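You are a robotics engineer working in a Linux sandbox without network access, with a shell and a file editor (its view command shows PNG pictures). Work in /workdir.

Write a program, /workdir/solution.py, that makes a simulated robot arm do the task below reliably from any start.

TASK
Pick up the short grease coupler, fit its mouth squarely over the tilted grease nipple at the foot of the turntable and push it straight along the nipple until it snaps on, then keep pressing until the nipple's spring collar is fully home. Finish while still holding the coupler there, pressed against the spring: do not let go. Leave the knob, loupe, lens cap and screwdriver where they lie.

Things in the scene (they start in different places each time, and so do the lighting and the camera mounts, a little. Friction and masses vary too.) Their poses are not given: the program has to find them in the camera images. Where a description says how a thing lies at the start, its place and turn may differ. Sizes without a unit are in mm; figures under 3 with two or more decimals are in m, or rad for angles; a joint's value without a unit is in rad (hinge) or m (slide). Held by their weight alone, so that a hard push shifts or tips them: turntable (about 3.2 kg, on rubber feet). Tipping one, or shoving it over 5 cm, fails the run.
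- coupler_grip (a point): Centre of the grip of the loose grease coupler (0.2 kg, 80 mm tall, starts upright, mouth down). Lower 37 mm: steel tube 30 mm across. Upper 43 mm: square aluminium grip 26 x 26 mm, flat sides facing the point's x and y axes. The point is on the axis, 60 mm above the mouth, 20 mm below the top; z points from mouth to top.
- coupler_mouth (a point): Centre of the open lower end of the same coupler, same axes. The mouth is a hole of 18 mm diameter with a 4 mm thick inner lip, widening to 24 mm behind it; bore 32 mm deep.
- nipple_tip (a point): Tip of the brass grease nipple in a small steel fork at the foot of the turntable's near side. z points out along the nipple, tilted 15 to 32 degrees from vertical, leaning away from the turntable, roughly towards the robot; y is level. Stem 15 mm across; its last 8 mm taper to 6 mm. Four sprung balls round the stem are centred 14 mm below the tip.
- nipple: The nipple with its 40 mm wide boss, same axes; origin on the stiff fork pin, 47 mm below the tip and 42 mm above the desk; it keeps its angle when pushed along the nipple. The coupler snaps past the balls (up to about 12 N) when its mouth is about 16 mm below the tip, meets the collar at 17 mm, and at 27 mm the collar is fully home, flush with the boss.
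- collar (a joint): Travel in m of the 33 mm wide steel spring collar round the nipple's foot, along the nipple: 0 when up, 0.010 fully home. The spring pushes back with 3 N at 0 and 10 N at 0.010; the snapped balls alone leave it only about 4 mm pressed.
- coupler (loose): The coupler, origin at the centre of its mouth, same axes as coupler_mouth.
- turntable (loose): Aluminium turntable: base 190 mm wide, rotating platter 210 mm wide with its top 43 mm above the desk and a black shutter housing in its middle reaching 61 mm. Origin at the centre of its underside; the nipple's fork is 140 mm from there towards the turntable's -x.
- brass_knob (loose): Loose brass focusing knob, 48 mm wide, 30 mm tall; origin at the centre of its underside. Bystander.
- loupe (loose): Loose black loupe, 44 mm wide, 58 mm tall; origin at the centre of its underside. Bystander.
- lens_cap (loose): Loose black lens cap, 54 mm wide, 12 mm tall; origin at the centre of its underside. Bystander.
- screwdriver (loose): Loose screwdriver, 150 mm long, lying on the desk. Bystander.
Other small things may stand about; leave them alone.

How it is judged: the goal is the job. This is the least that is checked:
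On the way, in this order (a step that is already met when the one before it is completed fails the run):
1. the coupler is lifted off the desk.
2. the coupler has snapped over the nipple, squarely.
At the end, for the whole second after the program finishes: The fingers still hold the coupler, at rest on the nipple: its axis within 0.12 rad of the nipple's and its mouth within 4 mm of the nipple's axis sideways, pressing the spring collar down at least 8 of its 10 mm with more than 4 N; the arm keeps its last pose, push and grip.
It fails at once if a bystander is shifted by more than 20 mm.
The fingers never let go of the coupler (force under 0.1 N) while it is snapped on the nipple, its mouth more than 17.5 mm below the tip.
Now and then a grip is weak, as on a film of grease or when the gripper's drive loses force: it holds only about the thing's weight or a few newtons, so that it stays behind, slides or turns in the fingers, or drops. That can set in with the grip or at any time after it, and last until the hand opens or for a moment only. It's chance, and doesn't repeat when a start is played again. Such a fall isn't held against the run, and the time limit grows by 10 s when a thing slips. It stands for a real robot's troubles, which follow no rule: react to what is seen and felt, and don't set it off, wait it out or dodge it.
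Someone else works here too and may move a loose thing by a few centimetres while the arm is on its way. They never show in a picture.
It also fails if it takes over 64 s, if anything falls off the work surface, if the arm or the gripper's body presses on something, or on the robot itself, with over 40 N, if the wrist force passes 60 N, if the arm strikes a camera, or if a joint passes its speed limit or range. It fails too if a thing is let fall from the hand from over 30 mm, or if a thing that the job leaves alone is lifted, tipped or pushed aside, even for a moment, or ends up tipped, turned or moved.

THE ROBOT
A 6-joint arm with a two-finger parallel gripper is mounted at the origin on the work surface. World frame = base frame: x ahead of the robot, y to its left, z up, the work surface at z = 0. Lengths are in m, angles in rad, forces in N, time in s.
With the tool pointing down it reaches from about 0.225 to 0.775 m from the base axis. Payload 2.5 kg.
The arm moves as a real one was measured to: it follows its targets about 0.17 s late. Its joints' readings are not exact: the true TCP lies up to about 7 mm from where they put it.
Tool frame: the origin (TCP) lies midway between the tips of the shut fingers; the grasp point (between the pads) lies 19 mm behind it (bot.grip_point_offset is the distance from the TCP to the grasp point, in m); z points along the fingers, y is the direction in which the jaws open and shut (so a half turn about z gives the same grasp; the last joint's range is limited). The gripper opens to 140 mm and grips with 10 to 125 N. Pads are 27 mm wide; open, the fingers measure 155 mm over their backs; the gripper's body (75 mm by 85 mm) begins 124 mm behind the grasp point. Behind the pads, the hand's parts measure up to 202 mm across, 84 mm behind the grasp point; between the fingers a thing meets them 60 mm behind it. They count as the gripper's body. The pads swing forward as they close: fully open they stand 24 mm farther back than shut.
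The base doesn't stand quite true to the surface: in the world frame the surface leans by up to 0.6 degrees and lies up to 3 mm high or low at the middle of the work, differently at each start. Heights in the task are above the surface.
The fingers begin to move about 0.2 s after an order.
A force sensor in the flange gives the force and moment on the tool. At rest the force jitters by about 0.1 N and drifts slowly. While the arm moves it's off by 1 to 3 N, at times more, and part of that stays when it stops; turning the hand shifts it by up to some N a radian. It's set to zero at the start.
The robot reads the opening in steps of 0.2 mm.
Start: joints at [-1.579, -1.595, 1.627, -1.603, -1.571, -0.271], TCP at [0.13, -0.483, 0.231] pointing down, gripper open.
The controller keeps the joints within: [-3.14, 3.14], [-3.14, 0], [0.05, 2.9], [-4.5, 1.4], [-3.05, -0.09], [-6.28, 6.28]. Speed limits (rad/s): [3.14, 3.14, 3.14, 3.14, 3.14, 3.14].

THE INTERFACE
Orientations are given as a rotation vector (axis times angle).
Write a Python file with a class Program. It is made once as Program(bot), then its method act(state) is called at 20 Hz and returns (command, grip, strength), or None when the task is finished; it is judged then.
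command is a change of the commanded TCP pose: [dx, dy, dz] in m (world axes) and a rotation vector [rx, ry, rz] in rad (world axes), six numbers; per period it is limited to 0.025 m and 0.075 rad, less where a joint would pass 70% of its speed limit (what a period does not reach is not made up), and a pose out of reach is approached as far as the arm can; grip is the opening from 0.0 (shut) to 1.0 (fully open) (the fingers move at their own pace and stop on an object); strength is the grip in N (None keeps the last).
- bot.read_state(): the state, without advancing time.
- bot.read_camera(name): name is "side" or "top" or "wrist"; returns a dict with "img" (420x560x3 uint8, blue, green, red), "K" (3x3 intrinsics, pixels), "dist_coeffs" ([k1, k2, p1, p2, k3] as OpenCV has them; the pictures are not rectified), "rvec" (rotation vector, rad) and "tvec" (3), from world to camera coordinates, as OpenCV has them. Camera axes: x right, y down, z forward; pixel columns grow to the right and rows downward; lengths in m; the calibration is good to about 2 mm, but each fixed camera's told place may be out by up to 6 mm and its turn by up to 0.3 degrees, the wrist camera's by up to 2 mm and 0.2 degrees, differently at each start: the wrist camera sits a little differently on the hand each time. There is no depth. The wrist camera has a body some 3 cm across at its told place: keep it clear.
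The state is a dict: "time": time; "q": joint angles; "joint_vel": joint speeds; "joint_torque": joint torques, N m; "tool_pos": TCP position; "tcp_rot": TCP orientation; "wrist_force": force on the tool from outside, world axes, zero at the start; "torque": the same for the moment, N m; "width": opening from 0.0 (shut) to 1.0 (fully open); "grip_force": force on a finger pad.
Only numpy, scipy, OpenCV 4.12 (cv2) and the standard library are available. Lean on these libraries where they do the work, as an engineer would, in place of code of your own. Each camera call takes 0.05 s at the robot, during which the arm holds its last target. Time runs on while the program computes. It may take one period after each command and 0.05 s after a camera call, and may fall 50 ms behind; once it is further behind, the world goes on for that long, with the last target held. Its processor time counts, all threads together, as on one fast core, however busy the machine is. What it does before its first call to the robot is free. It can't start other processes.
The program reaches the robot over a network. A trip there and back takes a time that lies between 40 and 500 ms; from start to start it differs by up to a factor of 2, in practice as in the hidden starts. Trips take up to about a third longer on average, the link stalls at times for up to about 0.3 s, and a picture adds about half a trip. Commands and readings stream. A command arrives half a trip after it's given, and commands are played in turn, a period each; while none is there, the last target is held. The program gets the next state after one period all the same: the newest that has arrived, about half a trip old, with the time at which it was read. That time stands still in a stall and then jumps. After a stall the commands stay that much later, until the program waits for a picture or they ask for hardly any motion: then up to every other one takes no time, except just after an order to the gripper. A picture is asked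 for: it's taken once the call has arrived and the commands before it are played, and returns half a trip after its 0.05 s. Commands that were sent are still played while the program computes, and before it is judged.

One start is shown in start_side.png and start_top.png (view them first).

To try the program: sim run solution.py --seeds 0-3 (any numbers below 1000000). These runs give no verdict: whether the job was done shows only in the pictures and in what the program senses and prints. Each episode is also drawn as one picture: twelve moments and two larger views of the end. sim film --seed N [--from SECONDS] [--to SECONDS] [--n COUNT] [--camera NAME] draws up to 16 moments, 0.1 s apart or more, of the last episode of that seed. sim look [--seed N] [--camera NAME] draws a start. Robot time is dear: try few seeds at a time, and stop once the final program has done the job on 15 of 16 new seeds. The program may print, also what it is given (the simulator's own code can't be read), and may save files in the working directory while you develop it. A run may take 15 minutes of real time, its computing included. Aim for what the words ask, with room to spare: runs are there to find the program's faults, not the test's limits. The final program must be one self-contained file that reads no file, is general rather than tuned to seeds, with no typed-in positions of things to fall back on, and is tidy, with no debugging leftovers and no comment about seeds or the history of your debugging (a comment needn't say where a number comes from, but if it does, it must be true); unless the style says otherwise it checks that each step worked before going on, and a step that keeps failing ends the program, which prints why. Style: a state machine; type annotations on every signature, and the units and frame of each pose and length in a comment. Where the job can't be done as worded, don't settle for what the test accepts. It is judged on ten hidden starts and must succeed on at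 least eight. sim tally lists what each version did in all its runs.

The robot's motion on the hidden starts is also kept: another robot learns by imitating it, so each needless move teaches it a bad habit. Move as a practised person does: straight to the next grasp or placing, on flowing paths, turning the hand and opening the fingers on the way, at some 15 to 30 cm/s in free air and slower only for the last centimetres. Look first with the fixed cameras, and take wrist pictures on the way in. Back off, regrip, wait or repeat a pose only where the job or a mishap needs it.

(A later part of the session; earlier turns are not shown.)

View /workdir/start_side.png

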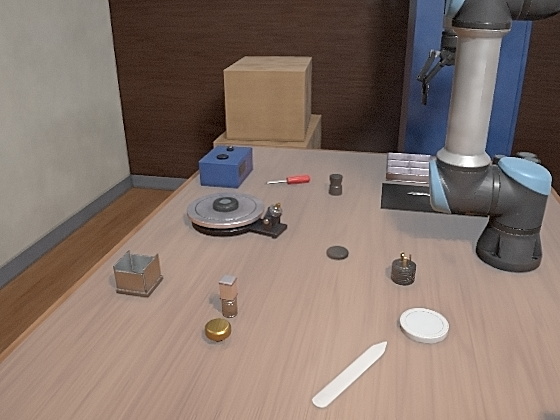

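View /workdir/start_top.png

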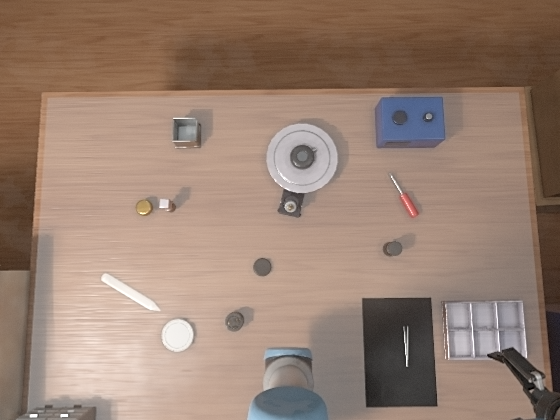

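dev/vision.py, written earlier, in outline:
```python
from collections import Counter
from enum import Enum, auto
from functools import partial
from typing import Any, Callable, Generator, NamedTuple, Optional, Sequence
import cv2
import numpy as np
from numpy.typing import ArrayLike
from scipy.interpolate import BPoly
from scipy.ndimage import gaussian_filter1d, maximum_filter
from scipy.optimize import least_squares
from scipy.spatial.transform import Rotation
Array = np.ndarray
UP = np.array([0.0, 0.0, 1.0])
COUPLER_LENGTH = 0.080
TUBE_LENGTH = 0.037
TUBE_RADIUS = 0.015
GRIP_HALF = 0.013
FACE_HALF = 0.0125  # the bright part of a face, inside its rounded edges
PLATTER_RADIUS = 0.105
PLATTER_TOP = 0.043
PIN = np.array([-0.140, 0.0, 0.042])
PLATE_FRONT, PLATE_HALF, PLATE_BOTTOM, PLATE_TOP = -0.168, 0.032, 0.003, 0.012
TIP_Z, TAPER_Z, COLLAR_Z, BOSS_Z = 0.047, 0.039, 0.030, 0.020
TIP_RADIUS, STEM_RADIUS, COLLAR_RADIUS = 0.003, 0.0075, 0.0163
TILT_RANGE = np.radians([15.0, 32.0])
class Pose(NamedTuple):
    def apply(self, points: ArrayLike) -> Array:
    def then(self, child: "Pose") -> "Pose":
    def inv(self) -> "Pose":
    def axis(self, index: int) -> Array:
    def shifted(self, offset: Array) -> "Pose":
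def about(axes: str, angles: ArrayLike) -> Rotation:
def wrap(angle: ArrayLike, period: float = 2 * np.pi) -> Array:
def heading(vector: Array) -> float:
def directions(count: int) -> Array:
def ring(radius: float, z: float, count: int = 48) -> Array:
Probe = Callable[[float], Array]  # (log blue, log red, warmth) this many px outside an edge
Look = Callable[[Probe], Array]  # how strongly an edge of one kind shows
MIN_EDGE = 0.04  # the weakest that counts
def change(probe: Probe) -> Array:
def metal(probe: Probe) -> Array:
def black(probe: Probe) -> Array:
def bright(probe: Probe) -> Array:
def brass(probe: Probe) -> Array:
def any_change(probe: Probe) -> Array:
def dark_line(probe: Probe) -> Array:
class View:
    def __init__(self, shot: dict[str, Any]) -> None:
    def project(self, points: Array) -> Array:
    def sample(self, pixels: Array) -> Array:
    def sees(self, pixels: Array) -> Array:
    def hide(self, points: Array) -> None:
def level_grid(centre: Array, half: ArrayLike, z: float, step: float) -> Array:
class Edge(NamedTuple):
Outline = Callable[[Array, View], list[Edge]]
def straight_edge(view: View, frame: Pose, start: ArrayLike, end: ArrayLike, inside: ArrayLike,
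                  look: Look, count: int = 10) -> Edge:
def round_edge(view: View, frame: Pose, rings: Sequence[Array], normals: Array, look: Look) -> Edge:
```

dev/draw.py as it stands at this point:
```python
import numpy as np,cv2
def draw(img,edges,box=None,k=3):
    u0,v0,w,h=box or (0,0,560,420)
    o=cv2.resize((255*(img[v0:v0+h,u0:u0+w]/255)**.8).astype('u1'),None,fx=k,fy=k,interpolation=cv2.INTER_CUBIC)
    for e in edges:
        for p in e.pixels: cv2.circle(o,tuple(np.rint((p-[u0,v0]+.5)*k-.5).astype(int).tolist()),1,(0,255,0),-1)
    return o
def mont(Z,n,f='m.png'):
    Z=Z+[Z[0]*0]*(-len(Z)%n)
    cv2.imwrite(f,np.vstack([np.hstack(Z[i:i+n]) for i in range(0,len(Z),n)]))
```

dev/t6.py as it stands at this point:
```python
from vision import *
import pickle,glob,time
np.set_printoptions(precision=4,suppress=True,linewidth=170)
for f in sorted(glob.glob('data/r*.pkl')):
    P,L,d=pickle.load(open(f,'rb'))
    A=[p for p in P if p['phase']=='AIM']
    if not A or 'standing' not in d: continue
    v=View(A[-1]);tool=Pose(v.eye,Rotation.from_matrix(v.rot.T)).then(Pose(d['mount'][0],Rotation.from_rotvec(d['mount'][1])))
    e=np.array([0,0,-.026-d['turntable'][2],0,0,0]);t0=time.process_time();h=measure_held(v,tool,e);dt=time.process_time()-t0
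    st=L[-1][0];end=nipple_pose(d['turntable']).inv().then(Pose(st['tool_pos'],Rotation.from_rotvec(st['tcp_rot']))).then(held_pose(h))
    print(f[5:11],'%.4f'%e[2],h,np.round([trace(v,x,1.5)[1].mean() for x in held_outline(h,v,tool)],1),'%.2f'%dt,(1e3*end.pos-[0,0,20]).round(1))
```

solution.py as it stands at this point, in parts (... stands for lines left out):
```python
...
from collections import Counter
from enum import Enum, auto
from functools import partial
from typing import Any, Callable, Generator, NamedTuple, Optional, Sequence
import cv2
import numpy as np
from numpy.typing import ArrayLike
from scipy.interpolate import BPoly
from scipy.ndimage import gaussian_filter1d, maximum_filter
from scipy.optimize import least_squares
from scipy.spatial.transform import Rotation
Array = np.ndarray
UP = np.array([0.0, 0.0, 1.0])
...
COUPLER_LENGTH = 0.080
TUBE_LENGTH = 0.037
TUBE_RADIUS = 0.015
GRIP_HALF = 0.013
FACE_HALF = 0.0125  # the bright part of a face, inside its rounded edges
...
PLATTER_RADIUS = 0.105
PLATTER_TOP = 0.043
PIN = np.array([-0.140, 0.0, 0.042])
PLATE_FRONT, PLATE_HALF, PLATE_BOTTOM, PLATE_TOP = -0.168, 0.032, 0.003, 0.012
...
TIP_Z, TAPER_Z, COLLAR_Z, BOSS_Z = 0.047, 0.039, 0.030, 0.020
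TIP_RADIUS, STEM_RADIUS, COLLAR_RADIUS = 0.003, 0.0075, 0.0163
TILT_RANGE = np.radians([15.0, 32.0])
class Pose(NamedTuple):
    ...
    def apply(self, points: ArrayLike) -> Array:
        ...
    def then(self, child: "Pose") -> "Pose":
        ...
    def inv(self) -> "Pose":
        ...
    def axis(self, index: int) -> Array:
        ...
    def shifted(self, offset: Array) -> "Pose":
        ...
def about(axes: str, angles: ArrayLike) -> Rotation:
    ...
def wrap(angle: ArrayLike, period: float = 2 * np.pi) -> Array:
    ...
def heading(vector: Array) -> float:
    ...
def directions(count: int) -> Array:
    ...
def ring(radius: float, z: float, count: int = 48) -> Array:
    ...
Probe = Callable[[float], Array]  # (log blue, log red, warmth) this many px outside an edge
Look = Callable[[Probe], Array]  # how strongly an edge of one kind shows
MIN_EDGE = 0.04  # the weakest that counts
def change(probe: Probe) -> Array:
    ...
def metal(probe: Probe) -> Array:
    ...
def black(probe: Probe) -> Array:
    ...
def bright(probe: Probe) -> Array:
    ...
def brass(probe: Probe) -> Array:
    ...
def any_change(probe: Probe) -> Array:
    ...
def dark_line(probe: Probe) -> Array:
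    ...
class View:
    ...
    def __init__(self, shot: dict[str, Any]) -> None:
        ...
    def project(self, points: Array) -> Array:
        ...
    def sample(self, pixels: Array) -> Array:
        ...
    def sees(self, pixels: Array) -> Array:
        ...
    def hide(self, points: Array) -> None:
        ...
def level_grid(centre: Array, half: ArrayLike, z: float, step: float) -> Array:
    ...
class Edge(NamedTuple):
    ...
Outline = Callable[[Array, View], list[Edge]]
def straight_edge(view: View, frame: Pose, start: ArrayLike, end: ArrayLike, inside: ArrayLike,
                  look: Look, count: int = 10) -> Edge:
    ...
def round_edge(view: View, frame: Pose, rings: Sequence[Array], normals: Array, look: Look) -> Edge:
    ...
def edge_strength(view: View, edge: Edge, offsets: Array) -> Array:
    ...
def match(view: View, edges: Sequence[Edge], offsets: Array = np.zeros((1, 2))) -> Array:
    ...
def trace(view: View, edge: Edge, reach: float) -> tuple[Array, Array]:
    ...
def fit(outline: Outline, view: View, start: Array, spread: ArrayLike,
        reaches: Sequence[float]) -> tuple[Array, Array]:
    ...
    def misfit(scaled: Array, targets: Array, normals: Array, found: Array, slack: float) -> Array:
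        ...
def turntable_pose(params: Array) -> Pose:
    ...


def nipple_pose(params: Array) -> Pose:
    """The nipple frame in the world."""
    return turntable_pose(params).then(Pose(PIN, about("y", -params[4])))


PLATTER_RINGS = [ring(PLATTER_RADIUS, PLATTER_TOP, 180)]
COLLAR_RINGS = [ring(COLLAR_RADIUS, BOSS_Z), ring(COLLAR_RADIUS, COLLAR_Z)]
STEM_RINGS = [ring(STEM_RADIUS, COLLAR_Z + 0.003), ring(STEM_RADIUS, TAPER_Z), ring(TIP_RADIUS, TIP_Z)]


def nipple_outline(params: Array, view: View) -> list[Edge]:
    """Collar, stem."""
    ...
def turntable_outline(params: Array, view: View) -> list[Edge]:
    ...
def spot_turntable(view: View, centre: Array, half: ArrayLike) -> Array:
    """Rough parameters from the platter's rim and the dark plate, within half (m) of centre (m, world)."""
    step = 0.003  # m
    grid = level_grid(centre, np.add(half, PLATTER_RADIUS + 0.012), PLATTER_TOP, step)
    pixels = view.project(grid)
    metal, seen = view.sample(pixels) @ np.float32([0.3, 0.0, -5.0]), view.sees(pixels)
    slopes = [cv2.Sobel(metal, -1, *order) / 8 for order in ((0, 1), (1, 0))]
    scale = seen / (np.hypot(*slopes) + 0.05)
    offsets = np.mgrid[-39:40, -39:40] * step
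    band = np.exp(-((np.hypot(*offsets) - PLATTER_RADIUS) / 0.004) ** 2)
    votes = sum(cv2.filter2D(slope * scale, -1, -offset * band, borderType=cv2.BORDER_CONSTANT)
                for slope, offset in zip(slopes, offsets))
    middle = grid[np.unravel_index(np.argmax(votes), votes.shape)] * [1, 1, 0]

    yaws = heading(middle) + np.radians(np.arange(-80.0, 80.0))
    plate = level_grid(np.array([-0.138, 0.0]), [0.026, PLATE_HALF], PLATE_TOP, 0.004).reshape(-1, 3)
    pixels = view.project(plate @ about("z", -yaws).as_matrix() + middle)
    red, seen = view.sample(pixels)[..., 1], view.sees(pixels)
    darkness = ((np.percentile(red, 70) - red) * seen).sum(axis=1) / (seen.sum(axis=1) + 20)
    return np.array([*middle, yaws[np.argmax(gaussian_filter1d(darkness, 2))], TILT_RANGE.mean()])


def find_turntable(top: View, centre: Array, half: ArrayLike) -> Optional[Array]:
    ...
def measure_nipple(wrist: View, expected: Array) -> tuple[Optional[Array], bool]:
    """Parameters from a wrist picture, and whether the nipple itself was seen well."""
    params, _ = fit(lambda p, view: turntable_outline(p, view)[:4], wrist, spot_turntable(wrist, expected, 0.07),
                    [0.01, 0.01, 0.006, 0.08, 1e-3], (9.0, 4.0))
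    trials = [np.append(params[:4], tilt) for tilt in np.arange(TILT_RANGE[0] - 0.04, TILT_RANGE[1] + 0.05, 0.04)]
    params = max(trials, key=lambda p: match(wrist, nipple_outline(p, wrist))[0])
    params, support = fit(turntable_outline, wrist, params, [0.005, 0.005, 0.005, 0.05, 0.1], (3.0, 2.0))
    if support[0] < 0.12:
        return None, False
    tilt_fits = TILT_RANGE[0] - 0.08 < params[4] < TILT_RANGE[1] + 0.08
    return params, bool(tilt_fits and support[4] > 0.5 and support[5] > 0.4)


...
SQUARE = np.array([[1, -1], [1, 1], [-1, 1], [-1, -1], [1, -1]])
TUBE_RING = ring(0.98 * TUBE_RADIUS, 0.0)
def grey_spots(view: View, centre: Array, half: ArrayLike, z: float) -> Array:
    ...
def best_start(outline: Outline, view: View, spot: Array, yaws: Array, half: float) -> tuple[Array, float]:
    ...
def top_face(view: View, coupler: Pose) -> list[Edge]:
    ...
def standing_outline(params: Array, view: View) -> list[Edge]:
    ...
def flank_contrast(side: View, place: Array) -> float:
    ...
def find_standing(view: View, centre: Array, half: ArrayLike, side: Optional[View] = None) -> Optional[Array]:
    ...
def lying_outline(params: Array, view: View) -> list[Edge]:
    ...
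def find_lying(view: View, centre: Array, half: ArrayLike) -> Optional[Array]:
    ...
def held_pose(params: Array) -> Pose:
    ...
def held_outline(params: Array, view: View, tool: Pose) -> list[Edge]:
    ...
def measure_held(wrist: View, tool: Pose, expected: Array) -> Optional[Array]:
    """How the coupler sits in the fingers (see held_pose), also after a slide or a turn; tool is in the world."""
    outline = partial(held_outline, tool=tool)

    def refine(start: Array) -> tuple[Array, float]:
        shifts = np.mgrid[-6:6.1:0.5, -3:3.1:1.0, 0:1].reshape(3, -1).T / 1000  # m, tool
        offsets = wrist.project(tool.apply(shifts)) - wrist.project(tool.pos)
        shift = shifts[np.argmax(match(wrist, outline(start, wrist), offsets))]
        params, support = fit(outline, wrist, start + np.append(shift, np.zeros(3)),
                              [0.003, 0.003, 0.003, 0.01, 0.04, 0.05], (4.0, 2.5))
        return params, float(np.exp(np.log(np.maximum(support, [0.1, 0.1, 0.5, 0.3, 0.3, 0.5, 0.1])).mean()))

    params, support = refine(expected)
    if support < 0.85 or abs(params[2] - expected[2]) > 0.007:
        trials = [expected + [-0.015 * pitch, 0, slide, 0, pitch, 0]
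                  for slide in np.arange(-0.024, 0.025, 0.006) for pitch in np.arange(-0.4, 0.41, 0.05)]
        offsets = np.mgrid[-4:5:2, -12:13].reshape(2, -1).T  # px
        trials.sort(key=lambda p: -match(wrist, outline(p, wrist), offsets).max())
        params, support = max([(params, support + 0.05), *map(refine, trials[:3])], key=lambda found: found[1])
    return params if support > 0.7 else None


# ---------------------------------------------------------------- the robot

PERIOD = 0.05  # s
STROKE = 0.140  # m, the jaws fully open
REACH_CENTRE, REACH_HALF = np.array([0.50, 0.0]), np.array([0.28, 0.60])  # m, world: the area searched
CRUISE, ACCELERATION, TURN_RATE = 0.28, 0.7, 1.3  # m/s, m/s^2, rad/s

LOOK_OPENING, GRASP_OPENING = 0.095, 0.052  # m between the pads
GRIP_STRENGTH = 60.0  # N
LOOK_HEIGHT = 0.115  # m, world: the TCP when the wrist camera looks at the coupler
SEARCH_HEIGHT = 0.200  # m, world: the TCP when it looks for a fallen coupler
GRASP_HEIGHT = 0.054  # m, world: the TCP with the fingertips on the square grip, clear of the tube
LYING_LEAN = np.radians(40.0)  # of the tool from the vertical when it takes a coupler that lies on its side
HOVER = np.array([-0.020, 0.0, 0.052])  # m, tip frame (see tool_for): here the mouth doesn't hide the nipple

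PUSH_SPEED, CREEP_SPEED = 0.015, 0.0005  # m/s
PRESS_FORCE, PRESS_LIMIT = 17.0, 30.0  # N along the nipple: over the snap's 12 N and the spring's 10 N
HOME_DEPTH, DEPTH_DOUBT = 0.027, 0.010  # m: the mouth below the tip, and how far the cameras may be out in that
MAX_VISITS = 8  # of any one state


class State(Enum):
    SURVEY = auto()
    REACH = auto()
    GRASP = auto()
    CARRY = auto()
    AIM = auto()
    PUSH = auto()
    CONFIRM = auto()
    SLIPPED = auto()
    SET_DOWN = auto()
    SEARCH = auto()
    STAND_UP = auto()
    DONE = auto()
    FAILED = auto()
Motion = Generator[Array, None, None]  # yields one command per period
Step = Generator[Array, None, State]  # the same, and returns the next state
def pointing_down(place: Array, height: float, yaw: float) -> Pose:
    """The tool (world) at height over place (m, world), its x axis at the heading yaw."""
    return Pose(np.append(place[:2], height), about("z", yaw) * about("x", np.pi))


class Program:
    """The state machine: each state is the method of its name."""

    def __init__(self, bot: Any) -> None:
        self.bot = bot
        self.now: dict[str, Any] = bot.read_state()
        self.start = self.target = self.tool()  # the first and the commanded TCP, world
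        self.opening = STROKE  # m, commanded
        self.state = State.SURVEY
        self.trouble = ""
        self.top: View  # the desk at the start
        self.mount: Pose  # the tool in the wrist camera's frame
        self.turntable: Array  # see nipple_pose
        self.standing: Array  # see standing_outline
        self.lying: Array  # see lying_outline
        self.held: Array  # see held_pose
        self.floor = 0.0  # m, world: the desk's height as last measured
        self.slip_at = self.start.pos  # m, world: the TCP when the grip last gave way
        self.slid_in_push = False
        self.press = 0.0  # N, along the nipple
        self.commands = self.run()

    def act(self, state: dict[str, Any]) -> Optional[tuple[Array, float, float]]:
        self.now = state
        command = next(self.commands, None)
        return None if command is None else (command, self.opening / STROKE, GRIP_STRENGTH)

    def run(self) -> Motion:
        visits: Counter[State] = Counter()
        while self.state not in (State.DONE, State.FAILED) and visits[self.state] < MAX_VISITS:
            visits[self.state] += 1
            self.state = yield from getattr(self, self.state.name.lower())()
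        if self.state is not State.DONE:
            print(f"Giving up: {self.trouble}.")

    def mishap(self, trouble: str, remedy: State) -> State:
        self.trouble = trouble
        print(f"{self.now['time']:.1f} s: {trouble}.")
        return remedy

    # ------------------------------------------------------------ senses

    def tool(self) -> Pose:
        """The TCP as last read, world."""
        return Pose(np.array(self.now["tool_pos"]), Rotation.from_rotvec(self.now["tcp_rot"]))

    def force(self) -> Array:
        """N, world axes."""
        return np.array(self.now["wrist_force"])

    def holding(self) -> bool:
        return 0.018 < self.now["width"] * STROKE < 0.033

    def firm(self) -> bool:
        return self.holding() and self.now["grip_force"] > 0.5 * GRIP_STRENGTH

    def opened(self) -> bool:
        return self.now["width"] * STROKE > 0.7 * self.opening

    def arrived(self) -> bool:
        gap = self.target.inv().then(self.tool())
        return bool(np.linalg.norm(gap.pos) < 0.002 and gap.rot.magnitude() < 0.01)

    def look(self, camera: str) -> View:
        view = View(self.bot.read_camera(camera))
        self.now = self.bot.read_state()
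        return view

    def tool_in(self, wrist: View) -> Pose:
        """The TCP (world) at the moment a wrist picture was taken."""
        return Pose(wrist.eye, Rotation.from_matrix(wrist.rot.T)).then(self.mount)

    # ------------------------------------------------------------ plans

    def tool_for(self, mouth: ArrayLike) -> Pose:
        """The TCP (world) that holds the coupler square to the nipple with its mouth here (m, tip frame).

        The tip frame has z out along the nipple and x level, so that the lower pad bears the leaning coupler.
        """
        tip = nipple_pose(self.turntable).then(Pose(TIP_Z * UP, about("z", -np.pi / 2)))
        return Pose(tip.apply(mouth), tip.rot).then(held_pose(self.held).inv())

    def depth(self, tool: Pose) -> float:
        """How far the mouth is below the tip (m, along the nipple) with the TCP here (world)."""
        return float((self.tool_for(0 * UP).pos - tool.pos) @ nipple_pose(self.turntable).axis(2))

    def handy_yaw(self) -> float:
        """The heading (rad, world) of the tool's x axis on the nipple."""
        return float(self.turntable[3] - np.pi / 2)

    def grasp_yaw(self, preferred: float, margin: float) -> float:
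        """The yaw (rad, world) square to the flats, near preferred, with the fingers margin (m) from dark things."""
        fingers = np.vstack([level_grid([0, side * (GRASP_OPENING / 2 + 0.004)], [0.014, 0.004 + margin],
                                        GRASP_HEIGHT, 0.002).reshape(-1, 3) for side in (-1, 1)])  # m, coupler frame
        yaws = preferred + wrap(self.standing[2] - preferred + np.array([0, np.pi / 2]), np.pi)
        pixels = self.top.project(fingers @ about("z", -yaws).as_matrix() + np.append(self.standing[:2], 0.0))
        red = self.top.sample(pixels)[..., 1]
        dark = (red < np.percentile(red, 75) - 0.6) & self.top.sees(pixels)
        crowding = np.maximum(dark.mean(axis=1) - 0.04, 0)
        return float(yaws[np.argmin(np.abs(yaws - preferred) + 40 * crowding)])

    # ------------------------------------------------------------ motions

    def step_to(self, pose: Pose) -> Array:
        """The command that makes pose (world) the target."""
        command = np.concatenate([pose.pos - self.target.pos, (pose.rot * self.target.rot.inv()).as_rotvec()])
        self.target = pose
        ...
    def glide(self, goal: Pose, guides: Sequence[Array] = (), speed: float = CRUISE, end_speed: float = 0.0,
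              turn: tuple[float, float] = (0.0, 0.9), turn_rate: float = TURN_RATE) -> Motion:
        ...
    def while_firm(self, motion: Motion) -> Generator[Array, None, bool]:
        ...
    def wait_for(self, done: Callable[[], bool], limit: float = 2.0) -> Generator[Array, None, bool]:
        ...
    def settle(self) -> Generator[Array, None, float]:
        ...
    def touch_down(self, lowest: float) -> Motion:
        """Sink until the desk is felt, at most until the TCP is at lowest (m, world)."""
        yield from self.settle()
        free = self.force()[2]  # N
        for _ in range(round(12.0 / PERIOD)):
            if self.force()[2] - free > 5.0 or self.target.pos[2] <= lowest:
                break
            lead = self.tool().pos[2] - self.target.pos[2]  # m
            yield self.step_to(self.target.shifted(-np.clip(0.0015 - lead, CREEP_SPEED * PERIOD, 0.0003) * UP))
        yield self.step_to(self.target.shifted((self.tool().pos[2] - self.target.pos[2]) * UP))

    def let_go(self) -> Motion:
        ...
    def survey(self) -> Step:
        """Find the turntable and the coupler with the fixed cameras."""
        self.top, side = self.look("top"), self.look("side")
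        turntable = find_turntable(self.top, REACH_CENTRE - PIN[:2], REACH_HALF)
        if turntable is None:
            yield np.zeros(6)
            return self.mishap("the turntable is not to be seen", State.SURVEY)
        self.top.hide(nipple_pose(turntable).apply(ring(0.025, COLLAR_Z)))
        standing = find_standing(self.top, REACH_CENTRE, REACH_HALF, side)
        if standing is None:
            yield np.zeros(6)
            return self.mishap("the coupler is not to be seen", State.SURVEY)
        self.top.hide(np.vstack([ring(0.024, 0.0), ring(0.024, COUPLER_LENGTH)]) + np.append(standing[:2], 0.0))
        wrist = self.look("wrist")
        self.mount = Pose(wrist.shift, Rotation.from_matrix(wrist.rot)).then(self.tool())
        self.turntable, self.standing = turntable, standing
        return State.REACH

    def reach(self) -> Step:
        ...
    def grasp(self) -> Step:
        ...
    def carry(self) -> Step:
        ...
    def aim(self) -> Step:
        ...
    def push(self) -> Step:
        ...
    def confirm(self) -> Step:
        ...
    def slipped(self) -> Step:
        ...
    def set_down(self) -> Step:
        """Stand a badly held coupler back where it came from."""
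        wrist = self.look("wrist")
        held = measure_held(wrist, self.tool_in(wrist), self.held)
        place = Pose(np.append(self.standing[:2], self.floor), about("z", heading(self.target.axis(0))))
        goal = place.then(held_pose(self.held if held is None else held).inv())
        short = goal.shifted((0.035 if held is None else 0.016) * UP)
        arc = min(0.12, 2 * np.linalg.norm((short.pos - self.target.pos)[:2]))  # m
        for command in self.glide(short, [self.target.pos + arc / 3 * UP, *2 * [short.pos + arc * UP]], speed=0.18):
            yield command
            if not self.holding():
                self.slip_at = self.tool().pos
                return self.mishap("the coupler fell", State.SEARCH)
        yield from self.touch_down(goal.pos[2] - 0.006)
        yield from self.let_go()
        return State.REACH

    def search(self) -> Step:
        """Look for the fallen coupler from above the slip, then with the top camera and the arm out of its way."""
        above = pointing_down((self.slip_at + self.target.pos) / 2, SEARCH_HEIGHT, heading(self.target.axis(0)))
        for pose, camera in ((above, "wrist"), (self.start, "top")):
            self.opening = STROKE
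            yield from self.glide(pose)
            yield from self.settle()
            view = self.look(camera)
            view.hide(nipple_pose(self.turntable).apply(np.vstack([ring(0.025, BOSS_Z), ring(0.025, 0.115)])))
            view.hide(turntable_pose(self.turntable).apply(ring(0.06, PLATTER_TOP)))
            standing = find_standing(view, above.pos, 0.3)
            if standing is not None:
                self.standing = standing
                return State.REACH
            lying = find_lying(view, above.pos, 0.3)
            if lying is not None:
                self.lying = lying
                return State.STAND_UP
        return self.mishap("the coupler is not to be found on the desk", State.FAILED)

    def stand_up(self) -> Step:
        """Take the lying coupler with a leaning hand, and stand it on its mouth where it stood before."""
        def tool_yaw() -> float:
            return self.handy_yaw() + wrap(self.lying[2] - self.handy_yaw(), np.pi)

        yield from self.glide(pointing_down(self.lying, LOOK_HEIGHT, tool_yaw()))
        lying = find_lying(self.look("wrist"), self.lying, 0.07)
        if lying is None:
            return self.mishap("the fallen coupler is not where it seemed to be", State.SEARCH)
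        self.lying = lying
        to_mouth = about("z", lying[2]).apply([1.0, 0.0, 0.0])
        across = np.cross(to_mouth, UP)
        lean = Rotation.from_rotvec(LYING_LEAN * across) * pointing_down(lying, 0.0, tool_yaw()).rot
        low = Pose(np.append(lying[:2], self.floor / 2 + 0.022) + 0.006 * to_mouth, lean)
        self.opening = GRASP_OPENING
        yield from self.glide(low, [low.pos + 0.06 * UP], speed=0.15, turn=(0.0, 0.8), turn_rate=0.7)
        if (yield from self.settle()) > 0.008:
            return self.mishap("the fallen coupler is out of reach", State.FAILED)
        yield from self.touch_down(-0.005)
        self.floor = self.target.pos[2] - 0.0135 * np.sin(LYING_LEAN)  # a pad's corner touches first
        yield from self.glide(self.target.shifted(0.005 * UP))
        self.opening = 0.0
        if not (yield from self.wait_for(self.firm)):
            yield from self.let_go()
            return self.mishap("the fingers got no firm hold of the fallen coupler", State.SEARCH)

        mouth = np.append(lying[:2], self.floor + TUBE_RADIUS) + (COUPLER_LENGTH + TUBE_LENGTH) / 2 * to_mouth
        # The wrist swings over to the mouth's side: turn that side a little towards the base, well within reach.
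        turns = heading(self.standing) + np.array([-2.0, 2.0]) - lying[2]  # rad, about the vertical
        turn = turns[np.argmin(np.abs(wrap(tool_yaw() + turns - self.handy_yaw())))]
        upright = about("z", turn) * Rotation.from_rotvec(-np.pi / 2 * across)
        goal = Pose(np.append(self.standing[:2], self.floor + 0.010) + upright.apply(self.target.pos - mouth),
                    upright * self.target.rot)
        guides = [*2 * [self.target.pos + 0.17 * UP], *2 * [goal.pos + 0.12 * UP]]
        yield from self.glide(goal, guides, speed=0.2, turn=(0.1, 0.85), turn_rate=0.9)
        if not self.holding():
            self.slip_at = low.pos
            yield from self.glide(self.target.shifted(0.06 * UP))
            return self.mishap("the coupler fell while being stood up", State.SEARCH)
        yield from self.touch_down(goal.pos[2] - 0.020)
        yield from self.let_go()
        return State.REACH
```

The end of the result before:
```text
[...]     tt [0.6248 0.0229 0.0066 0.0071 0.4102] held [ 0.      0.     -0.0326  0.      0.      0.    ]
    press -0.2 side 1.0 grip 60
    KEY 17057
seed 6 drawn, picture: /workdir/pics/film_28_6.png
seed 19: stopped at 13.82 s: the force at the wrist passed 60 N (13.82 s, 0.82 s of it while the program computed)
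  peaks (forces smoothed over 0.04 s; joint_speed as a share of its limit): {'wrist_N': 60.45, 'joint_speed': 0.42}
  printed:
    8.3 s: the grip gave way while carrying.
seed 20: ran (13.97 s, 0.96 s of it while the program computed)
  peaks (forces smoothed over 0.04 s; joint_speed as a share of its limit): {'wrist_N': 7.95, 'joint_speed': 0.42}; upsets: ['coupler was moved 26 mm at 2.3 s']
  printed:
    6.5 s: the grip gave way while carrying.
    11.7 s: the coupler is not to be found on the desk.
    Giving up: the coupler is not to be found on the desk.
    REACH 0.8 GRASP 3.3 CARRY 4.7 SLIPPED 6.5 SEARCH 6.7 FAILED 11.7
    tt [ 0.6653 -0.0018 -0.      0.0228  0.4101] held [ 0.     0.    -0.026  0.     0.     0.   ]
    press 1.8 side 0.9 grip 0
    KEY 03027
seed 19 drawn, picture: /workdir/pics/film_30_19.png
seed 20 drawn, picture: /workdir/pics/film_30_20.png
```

```bash
cd /workdir; cat > dev/t8.py <<'E'
from vision import *
from draw import *
import pickle
np.set_printoptions(precision=3,suppress=True,linewidth=170)
P,L,d=pickle.load(open('data/r17057.pkl','rb'));Z=[]
for c in [p for p in P if p['phase']=='AIM'][:2]:
    v=View(c);tool=Pose(v.eye,Rotation.from_matrix(v.rot.T)).then(Pose(d['mount'][0],Rotation.from_rotvec(d['mount'][1])))
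    v.hide(tool.then(held_pose(d['held'])).apply(np.vstack([ring(0.019, 0.0), ring(0.023, COUPLER_LENGTH)])))
    v.hide(tool.apply([[0.016, side * y, z] for side in (-1, 1) for y, z in ((0.024, 0.0), (0.06, -0.05), (0.06, -0.13))]))
    s=spot_turntable(v,d['turntable'],.07);p,ok=measure_nipple(v,d['turntable']);E=turntable_outline(p,v);print(s,p,[trace(v,e,1.5)[1].mean() for e in E])
    Z.append(draw(c['img'],E,None,1))
P,L,d=pickle.load(open('data/r03027.pkl','rb'));Z+=[p['img'] for p in P if p['phase']=='SEARCH'][:1]+[P[-1]['img']]
mont(Z,2)
E
python3 dev/t8.py
```

View /workdir/m.png

View /workdir/pics/film_30_19.png

```text
[ 0.633  0.022  0.    -0.018  0.41 ] [0.625 0.024 0.009 0.013 0.423] [np.float64(0.7583333333333333), np.float64(0.6), np.float64(0.0), np.float64(0.4), np.float64(0.55), np.float64(0.0)]
[ 0.633  0.022  0.    -0.018  0.41 ] [0.625 0.023 0.008 0.01  0.306] [np.float64(0.7833333333333333), np.float64(0.7), np.float64(0.0), np.float64(0.5), np.float64(0.4), np.float64(0.0)]
```

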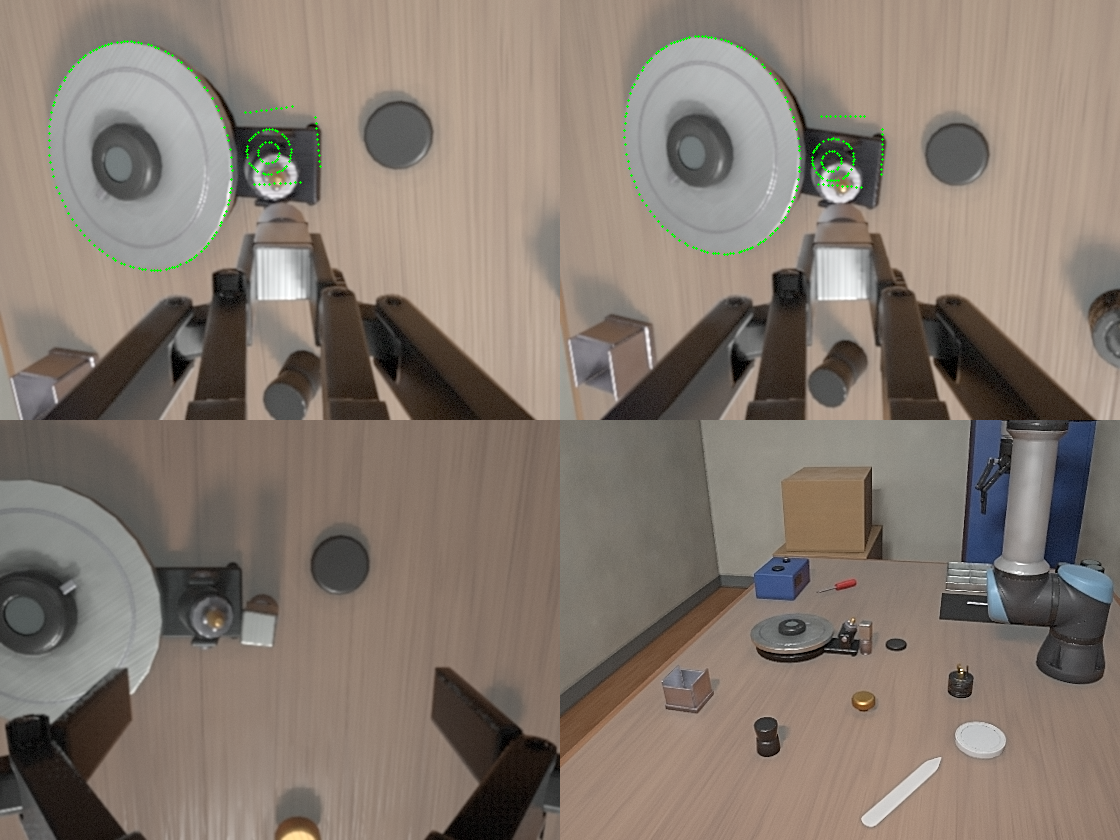

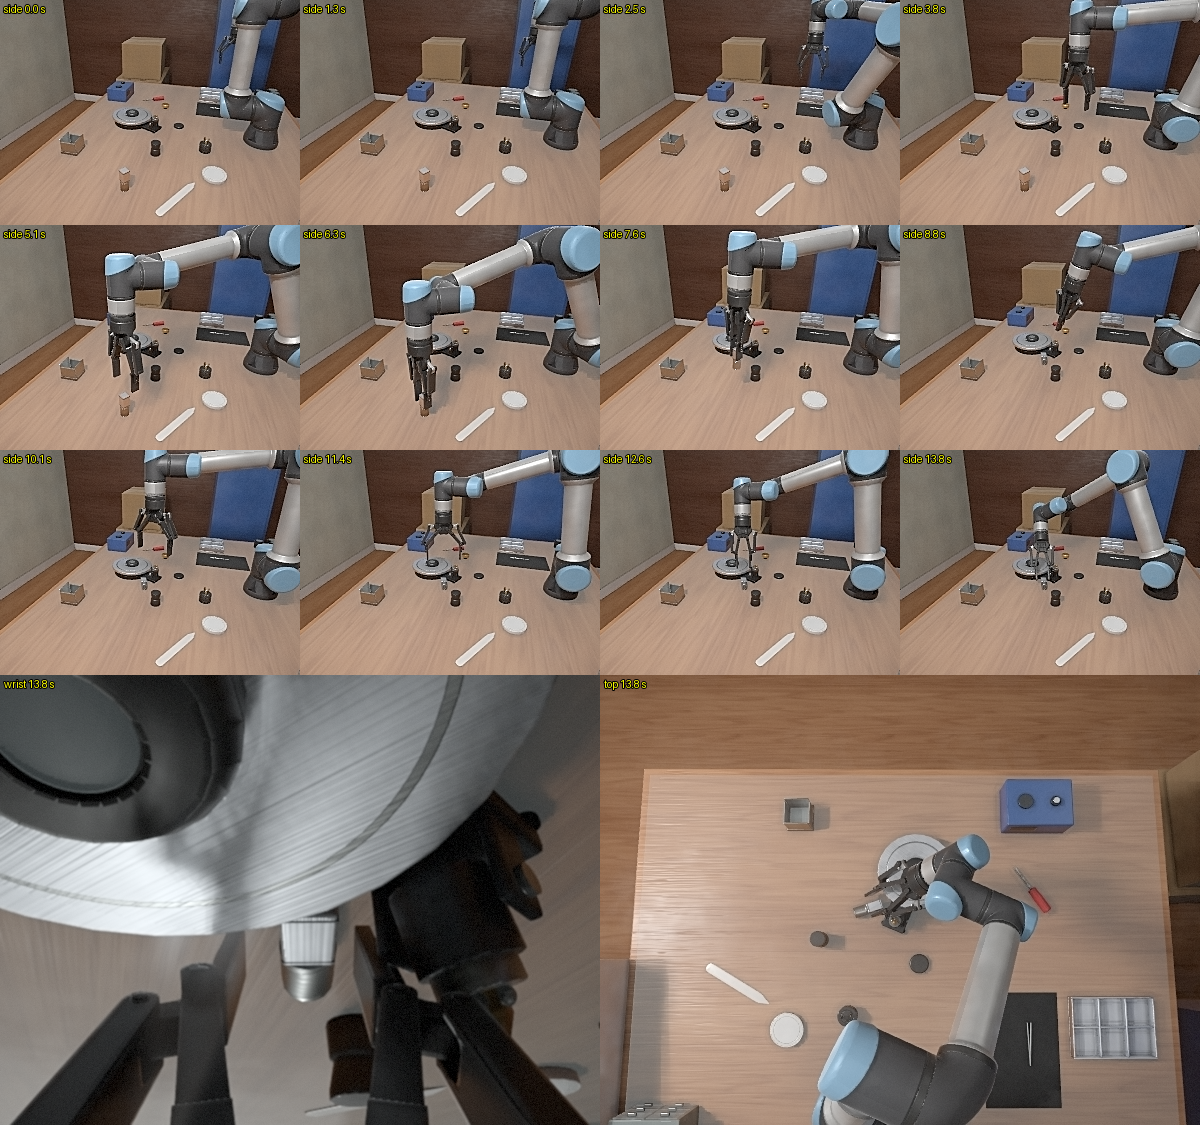

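```bash
cd /workdir; python3 - <<'E'
def rep(a,b):
    global s
    assert a in s,a
    s=s.replace(a,b)
def cut(a,b,new):
    global s
    i=s.index(a);j=s.index(b,i) if b else len(s);s=s[:i]+new+s[j:]
s=open('dev/vision.py').read()
rep("((np.percentile(red, 70) - red) * seen)","(np.clip(np.percentile(red, 70) - red - 0.3, 0, 0.5) * seen)")
cut("    params, _ = fit(lambda p, view: turntable_outline","    if support[0] < 0.12",'''    params, _ = fit(lambda p, view: turntable_outline(p, view)[:1], wrist, spot_turntable(wrist, expected, 0.07),
                    [0.01, 0.01, 0.008, 1e-3, 1e-3], (10.0, 4.0))
    yaws, tilts = (grid.ravel() for grid in np.meshgrid(params[3] + np.arange(-0.25, 0.25, 0.007),
                                                        np.linspace(*TILT_RANGE + [-0.05, 0.05], 13)))
    collars = params[:3] + about("z", yaws).apply(PIN + about("y", -tilts).apply(COLLAR_Z * UP))  # m, world
    offsets = wrist.project(collars) - wrist.project(nipple_pose(params).apply(COLLAR_Z * UP))
    best = np.argmax(match(wrist, nipple_outline(params, wrist), offsets))
    params, support = fit(turntable_outline, wrist, np.array([*params[:3], yaws[best], tilts[best]]),
                          [0.005, 0.005, 0.005, 0.05, 0.1], (4.0, 2.0))
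''')
rep("support[4] > 0.5 and support[5] > 0.4","support[4] > 0.55 and support[5] > 0.25")
rep("PLATTER_RINGS = ",'''def inside_turntable(params: Array, points: Array) -> Array:
    """Which points (m, world) come within about 8 mm of the platter, the fork's plate or the nipple."""
    x, y, z = np.moveaxis((points - params[:3]) @ about("z", params[3]).as_matrix(), -1, 0)  # m, turntable frame
    platter = (np.hypot(x, y) < PLATTER_RADIUS + 0.008) & (z < PLATTER_TOP + 0.025)
    plate = (PLATE_FRONT - 0.008 < x) & (x < 0) & (np.abs(y) < PLATE_HALF + 0.008)
    return platter | plate & (z < PIN[2] + TIP_Z + 0.015)


PLATTER_RINGS = ''')
open('dev/vision.py','w').write(s)

s=open('dev/ctl.py').read()
cut("    def grasp_yaw","    # ------------------------------------------------------------ motions",'''    def crowding(self, tool: Pose, margin: float) -> float:
        """The share of the half-open fingers, the TCP here (world), within margin (m) of a dark or tall thing."""
        x, y, z = np.mgrid[-0.014:0.015:0.004, -margin:0.009 + margin:0.002, -0.12:0.001:0.01].reshape(3, -1)
        y += GRASP_OPENING / 2 + np.clip(-z - 0.05, 0, 0.035)  # m, tool: the hand widens behind the pads
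        points = tool.apply(np.vstack([np.column_stack([x, side * y, z]) for side in (-1, 1)]))
        pixels = self.top.project(points[None, points[:, 2] < 0.06])
        dark = (self.top.sample(pixels)[..., 1] < np.median(self.top.layers[::8, ::8, 1]) - 0.55) & self.top.sees(pixels)
        return float(dark.mean() + inside_turntable(self.turntable, points).mean())

    def grasp_yaw(self, preferred: float, margin: float) -> float:
        """The yaw (rad, world) square to the flats, near preferred, that keeps the fingers margin (m) clear."""
        def cost(yaw: float) -> float:
            crowding = self.crowding(pointing_down(self.standing, GRASP_HEIGHT, yaw), margin)
            return abs(yaw - preferred) + 40 * max(crowding - 0.04, 0.0)

        return min(preferred + wrap(self.standing[2] - preferred + np.array([0, np.pi / 2]), np.pi), key=cost)

''')
rep("np.vstack([ring(0.025, BOSS_Z), ring(0.025, 0.115)])","ring(0.022, COLLAR_Z)")
rep("        self.lying: Array","        self.free_place: Array  # m, world: x, y where the coupler stood at the start\n        self.lying: Array")
rep("self.turntable, self.standing = turntable, standing","self.turntable, self.standing, self.free_place = turntable, standing, standing[:2]")
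rep("place = Pose(np.append(self.standing[:2], self.floor)","place = Pose(np.append(self.free_place, self.floor)")
cut("    def stand_up",None,'''    def take_lying(self) -> Step:
        """Grip the lying coupler: with a leaning hand if there is room for that, else from straight above."""
        def over(height: float) -> Pose:
            return pointing_down(self.lying, height, self.handy_yaw() + wrap(self.lying[2] - self.handy_yaw(), np.pi))

        yield from self.glide(over(LOOK_HEIGHT))
        lying = find_lying(self.look("wrist"), self.lying, 0.07)
        if lying is None:
            return self.mishap("the fallen coupler is not where it seemed to be", State.SEARCH)
        self.lying = lying
        to_mouth = about("z", lying[2]).apply([1.0, 0.0, 0.0])
        plumb = over(0.024).shifted(0.006 * to_mouth)
        leaning = Pose(plumb.pos, Rotation.from_rotvec(LYING_LEAN * np.cross(to_mouth, UP)) * plumb.rot)
        roomy = self.crowding(leaning, 0.004) < 0.005 and 0.27 < np.linalg.norm(leaning.apply(WRIST)[:2]) < 0.78
        self.lean = LYING_LEAN if roomy else 0.0
        self.opening = GRASP_OPENING if roomy else GRASP_OPENING - 0.010
        low = leaning if roomy else plumb
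        if self.crowding(low, 0.0) > 0.005:
            low = low.shifted(0.035 * UP)  # feel the rest of the way
        yield from self.glide(low, [np.append(low.pos[:2], LOOK_HEIGHT)], speed=0.12, turn=(0.0, 0.8), turn_rate=0.7)
        if (yield from self.settle()) > 0.008:
            return self.mishap("the fallen coupler is out of reach", State.FAILED)
        yield from self.touch_down(-0.005)
        floor = self.target.pos[2] - 0.0135 * np.sin(self.lean)  # m, world: a pad's corner touches first
        if floor > 0.022:
            return self.mishap("there is no room for the fingers beside the fallen coupler", State.FAILED)
        self.floor = min(floor, 0.012)
        yield from self.glide(self.target.shifted(0.005 * UP))
        self.opening = 0.0
        if not (yield from self.wait_for(self.firm)):
            yield from self.let_go()
            return self.mishap("the fingers got no firm hold of the fallen coupler", State.SEARCH)
        return State.STAND_UP

    def stand_up(self) -> Step:
        """Bring the fallen coupler to the free place: on its mouth if the hand leans, else lying, to take it again."""
        here, to_mouth = self.target, about("z", self.lying[2]).apply([1.0, 0.0, 0.0])
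        foot = np.append(self.lying[:2], self.floor)  # m, world: the point that is to rest on the desk
        tip_up, bearing = Rotation.identity(), 1.1  # rad: the mouth's side, from straight out; keeps the wrist in reach
        if self.lean:
            foot += TUBE_RADIUS * UP + (COUPLER_LENGTH + TUBE_LENGTH) / 2 * to_mouth
            tip_up, bearing = Rotation.from_rotvec(np.pi / 2 * np.cross(UP, to_mouth)), 2.0
        turns = heading(self.free_place) + np.array([-bearing, bearing]) - self.lying[2]  # rad, about the vertical
        turn = about("z", turns[np.argmin(np.abs(wrap(heading(here.axis(0)) + turns - self.handy_yaw())))]) * tip_up
        goal = Pose(np.append(self.free_place, self.floor + 0.010) + turn.apply(here.pos - foot), turn * here.rot)
        guides = [*2 * [here.pos + 0.20 * UP], *2 * [goal.pos + 0.14 * UP]]
        for command in self.glide(goal, guides, speed=0.2, turn=(0.2, 0.9), turn_rate=0.9):
            yield command
            if not self.holding():
                self.slip_at = self.tool().pos
                return self.mishap("the coupler fell again", State.SEARCH)
        yield from self.touch_down(goal.pos[2] - 0.022)
        yield from self.let_go()
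        self.standing, self.slip_at = np.append(self.free_place, heading(goal.axis(0))), goal.pos
        return State.REACH if self.lean else State.SEARCH
''')
rep("                return State.STAND_UP\n        return self.mishap(\"the coupler is not to be found","                return State.TAKE_LYING\n        return self.mishap(\"the coupler is not to be found")
rep("    STAND_UP = auto()","    TAKE_LYING = auto()\n    STAND_UP = auto()")
rep("        self.slid_in_push = False\n","        self.lean = 0.0  # rad: the tool from the vertical as it took the lying coupler\n        self.slid_in_push = False\n")
rep("REACH_CENTRE, REACH_HALF =","WRIST = np.array([0.0, 0.0, -0.345])  # m, tool frame: about where the last two joint axes cross\nREACH_CENTRE, REACH_HALF =")
rep("np.clip(0.0015 - lead, CREEP_SPEED * PERIOD, 0.0003)","np.clip(0.002 - lead, CREEP_SPEED * PERIOD, 0.0004)")
open('dev/ctl.py','w').write(s)
E
cat dev/vision.py dev/ctl.py > solution.py
cat > dev/t9.py <<'E'
import sys;sys.path.insert(0,'.')
from solution import *
import pickle,glob,time
np.set_printoptions(precision=3,suppress=True,linewidth=190)
for f in sorted(glob.glob('data/r*.pkl')):
    P,L,d=pickle.load(open(f,'rb'))
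    A=[p for p in P if p['phase']=='AIM' and p['name']=='wrist']
    if not A or 'standing' not in d: continue
    top=View(P[0]);t=find_turntable(top,REACH_CENTRE-PIN[:2],REACH_HALF)
    top.hide(nipple_pose(t).apply(ring(.025,.03)));s=find_standing(top,REACH_CENTRE,REACH_HALF,View(P[1]))
    sc=match(top,standing_outline(s,top))[0];fc=flank_contrast(View(P[1]),np.append(s[:2],.08))
    top.hide(np.vstack([ring(0.024, 0.0), ring(0.024, COUPLER_LENGTH)]) + np.append(s[:2], 0.0))
    g=Program.__new__(Program);g.top=top;g.turntable=t;cr=[g.crowding(pointing_down(s,GRASP_HEIGHT,s[2]+a),.012) for a in(0,1.57)]
    w=View(P[3]);sw=match(w,standing_outline(find_standing(w,s,.09),w))[0]
    v=View(A[0]);tool=Pose(v.eye,Rotation.from_matrix(v.rot.T)).then(Pose(d['mount'][0],Rotation.from_rotvec(d['mount'][1])))
    v.hide(tool.then(held_pose(np.array([0,0,-.026,0,0,0]))).apply(np.vstack([ring(0.019, 0.0), ring(0.023, COUPLER_LENGTH)])))
    v.hide(tool.apply([[0.016, side * y, z] for side in (-1, 1) for y, z in ((0.024, 0.0), (0.06, -0.05), (0.06, -0.13))]))
    t0=time.process_time();p,ok=measure_nipple(v,t)
    print(f[5:11],'%.2f %.2f %.2f'%(sc,fc,sw),np.round(cr,2),'%.3f %.3f'%(t[3],d['turntable'][4]),p[2:],ok,np.round([trace(v,e,1.5)[1].mean() for e in turntable_outline(p,v)],2),'%.2f'%(time.process_time()-t0))
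E
OMP_NUM_THREADS=1 python3 dev/t9.py
```

```text
r00903 0.20 0.18 0.18 [0. 0.] -0.211 0.233 [ 0.006 -0.213  0.266] True [0.72 1.   1.   0.1  0.75 0.85] 0.06
r02347 0.19 0.11 0.20 [0. 0.] 0.262 0.488 [0.006 0.263 0.497] True [0.65 1.   1.   0.2  1.   1.  ] 0.05
r14146 0.19 0.14 0.19 [0. 0.] -0.137 0.459 [ 0.011 -0.038  0.265] False [0.58 0.9  0.3  0.   0.25 0.  ] 0.05
r15681 0.20 0.12 0.17 [0. 0.] -0.289 0.374 [ 0.013 -0.28   0.378] True [0.72 1.   1.   0.   0.75 0.85] 0.05
r17057 0.18 0.13 0.14 [0. 0.] -0.110 0.410 [ 0.009 -0.107  0.55 ] True [0.72 1.   1.   0.3  0.9  0.95] 0.06
r20117 0.19 0.13 0.19 [0. 0.] -0.112 0.302 [ 0.008 -0.115  0.305] True [0.77 1.   1.   0.1  1.   1.  ] 0.06
r22556 0.19 0.20 0.17 [0. 0.] -0.196 0.235 [ 0.007 -0.183  0.269] True [0.77 1.   1.   0.2  0.98 0.75] 0.05
r24531 0.16 0.19 0.18 [0. 0.] -0.370 0.547 [ 0.009 -0.372  0.549] True [0.52 1.   1.   0.1  1.   1.  ] 0.05
r28367 0.20 0.15 0.20 [0. 0.] 0.330 0.457 [0.007 0.328 0.476] True [0.79 1.   1.   0.9  1.   1.  ] 0.05
r33293 0.20 0.10 0.19 [0. 0.] 0.255 0.445 [0.001 0.247 0.479] True [0.57 0.1  1.   0.5  1.   1.  ] 0.05
r46743 0.20 0.15 0.16 [0. 0.] -0.385 0.426 [ 0.009 -0.371  0.431] True [0.54 1.   1.   0.   0.65 0.55] 0.06
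r57642 0.17 0.15 0.19 [0. 0.] -0.318 0.384 [ 0.007 -0.309  0.402] True [0.73 1.   1.   0.1  1.   1.  ] 0.05
r68744 0.18 0.11 0.18 [0. 0.] -0.416 0.286 [ 0.004 -0.417  0.294] True [0.74 1.   1.   0.1  0.85 0.85] 0.06
r84004 0.20 0.16 0.16 [0. 0.] -0.405 0.421 [ 0.006 -0.399  0.424] True [0.59 1.   1.   0.3  1.   0.95] 0.05
r96151 0.19 0.16 0.17 [0. 0.] -0.243 0.334 [ 0.011 -0.235  0.34 ] True [0.72 1.   1.   0.1  0.72 0.8 ] 0.06
```

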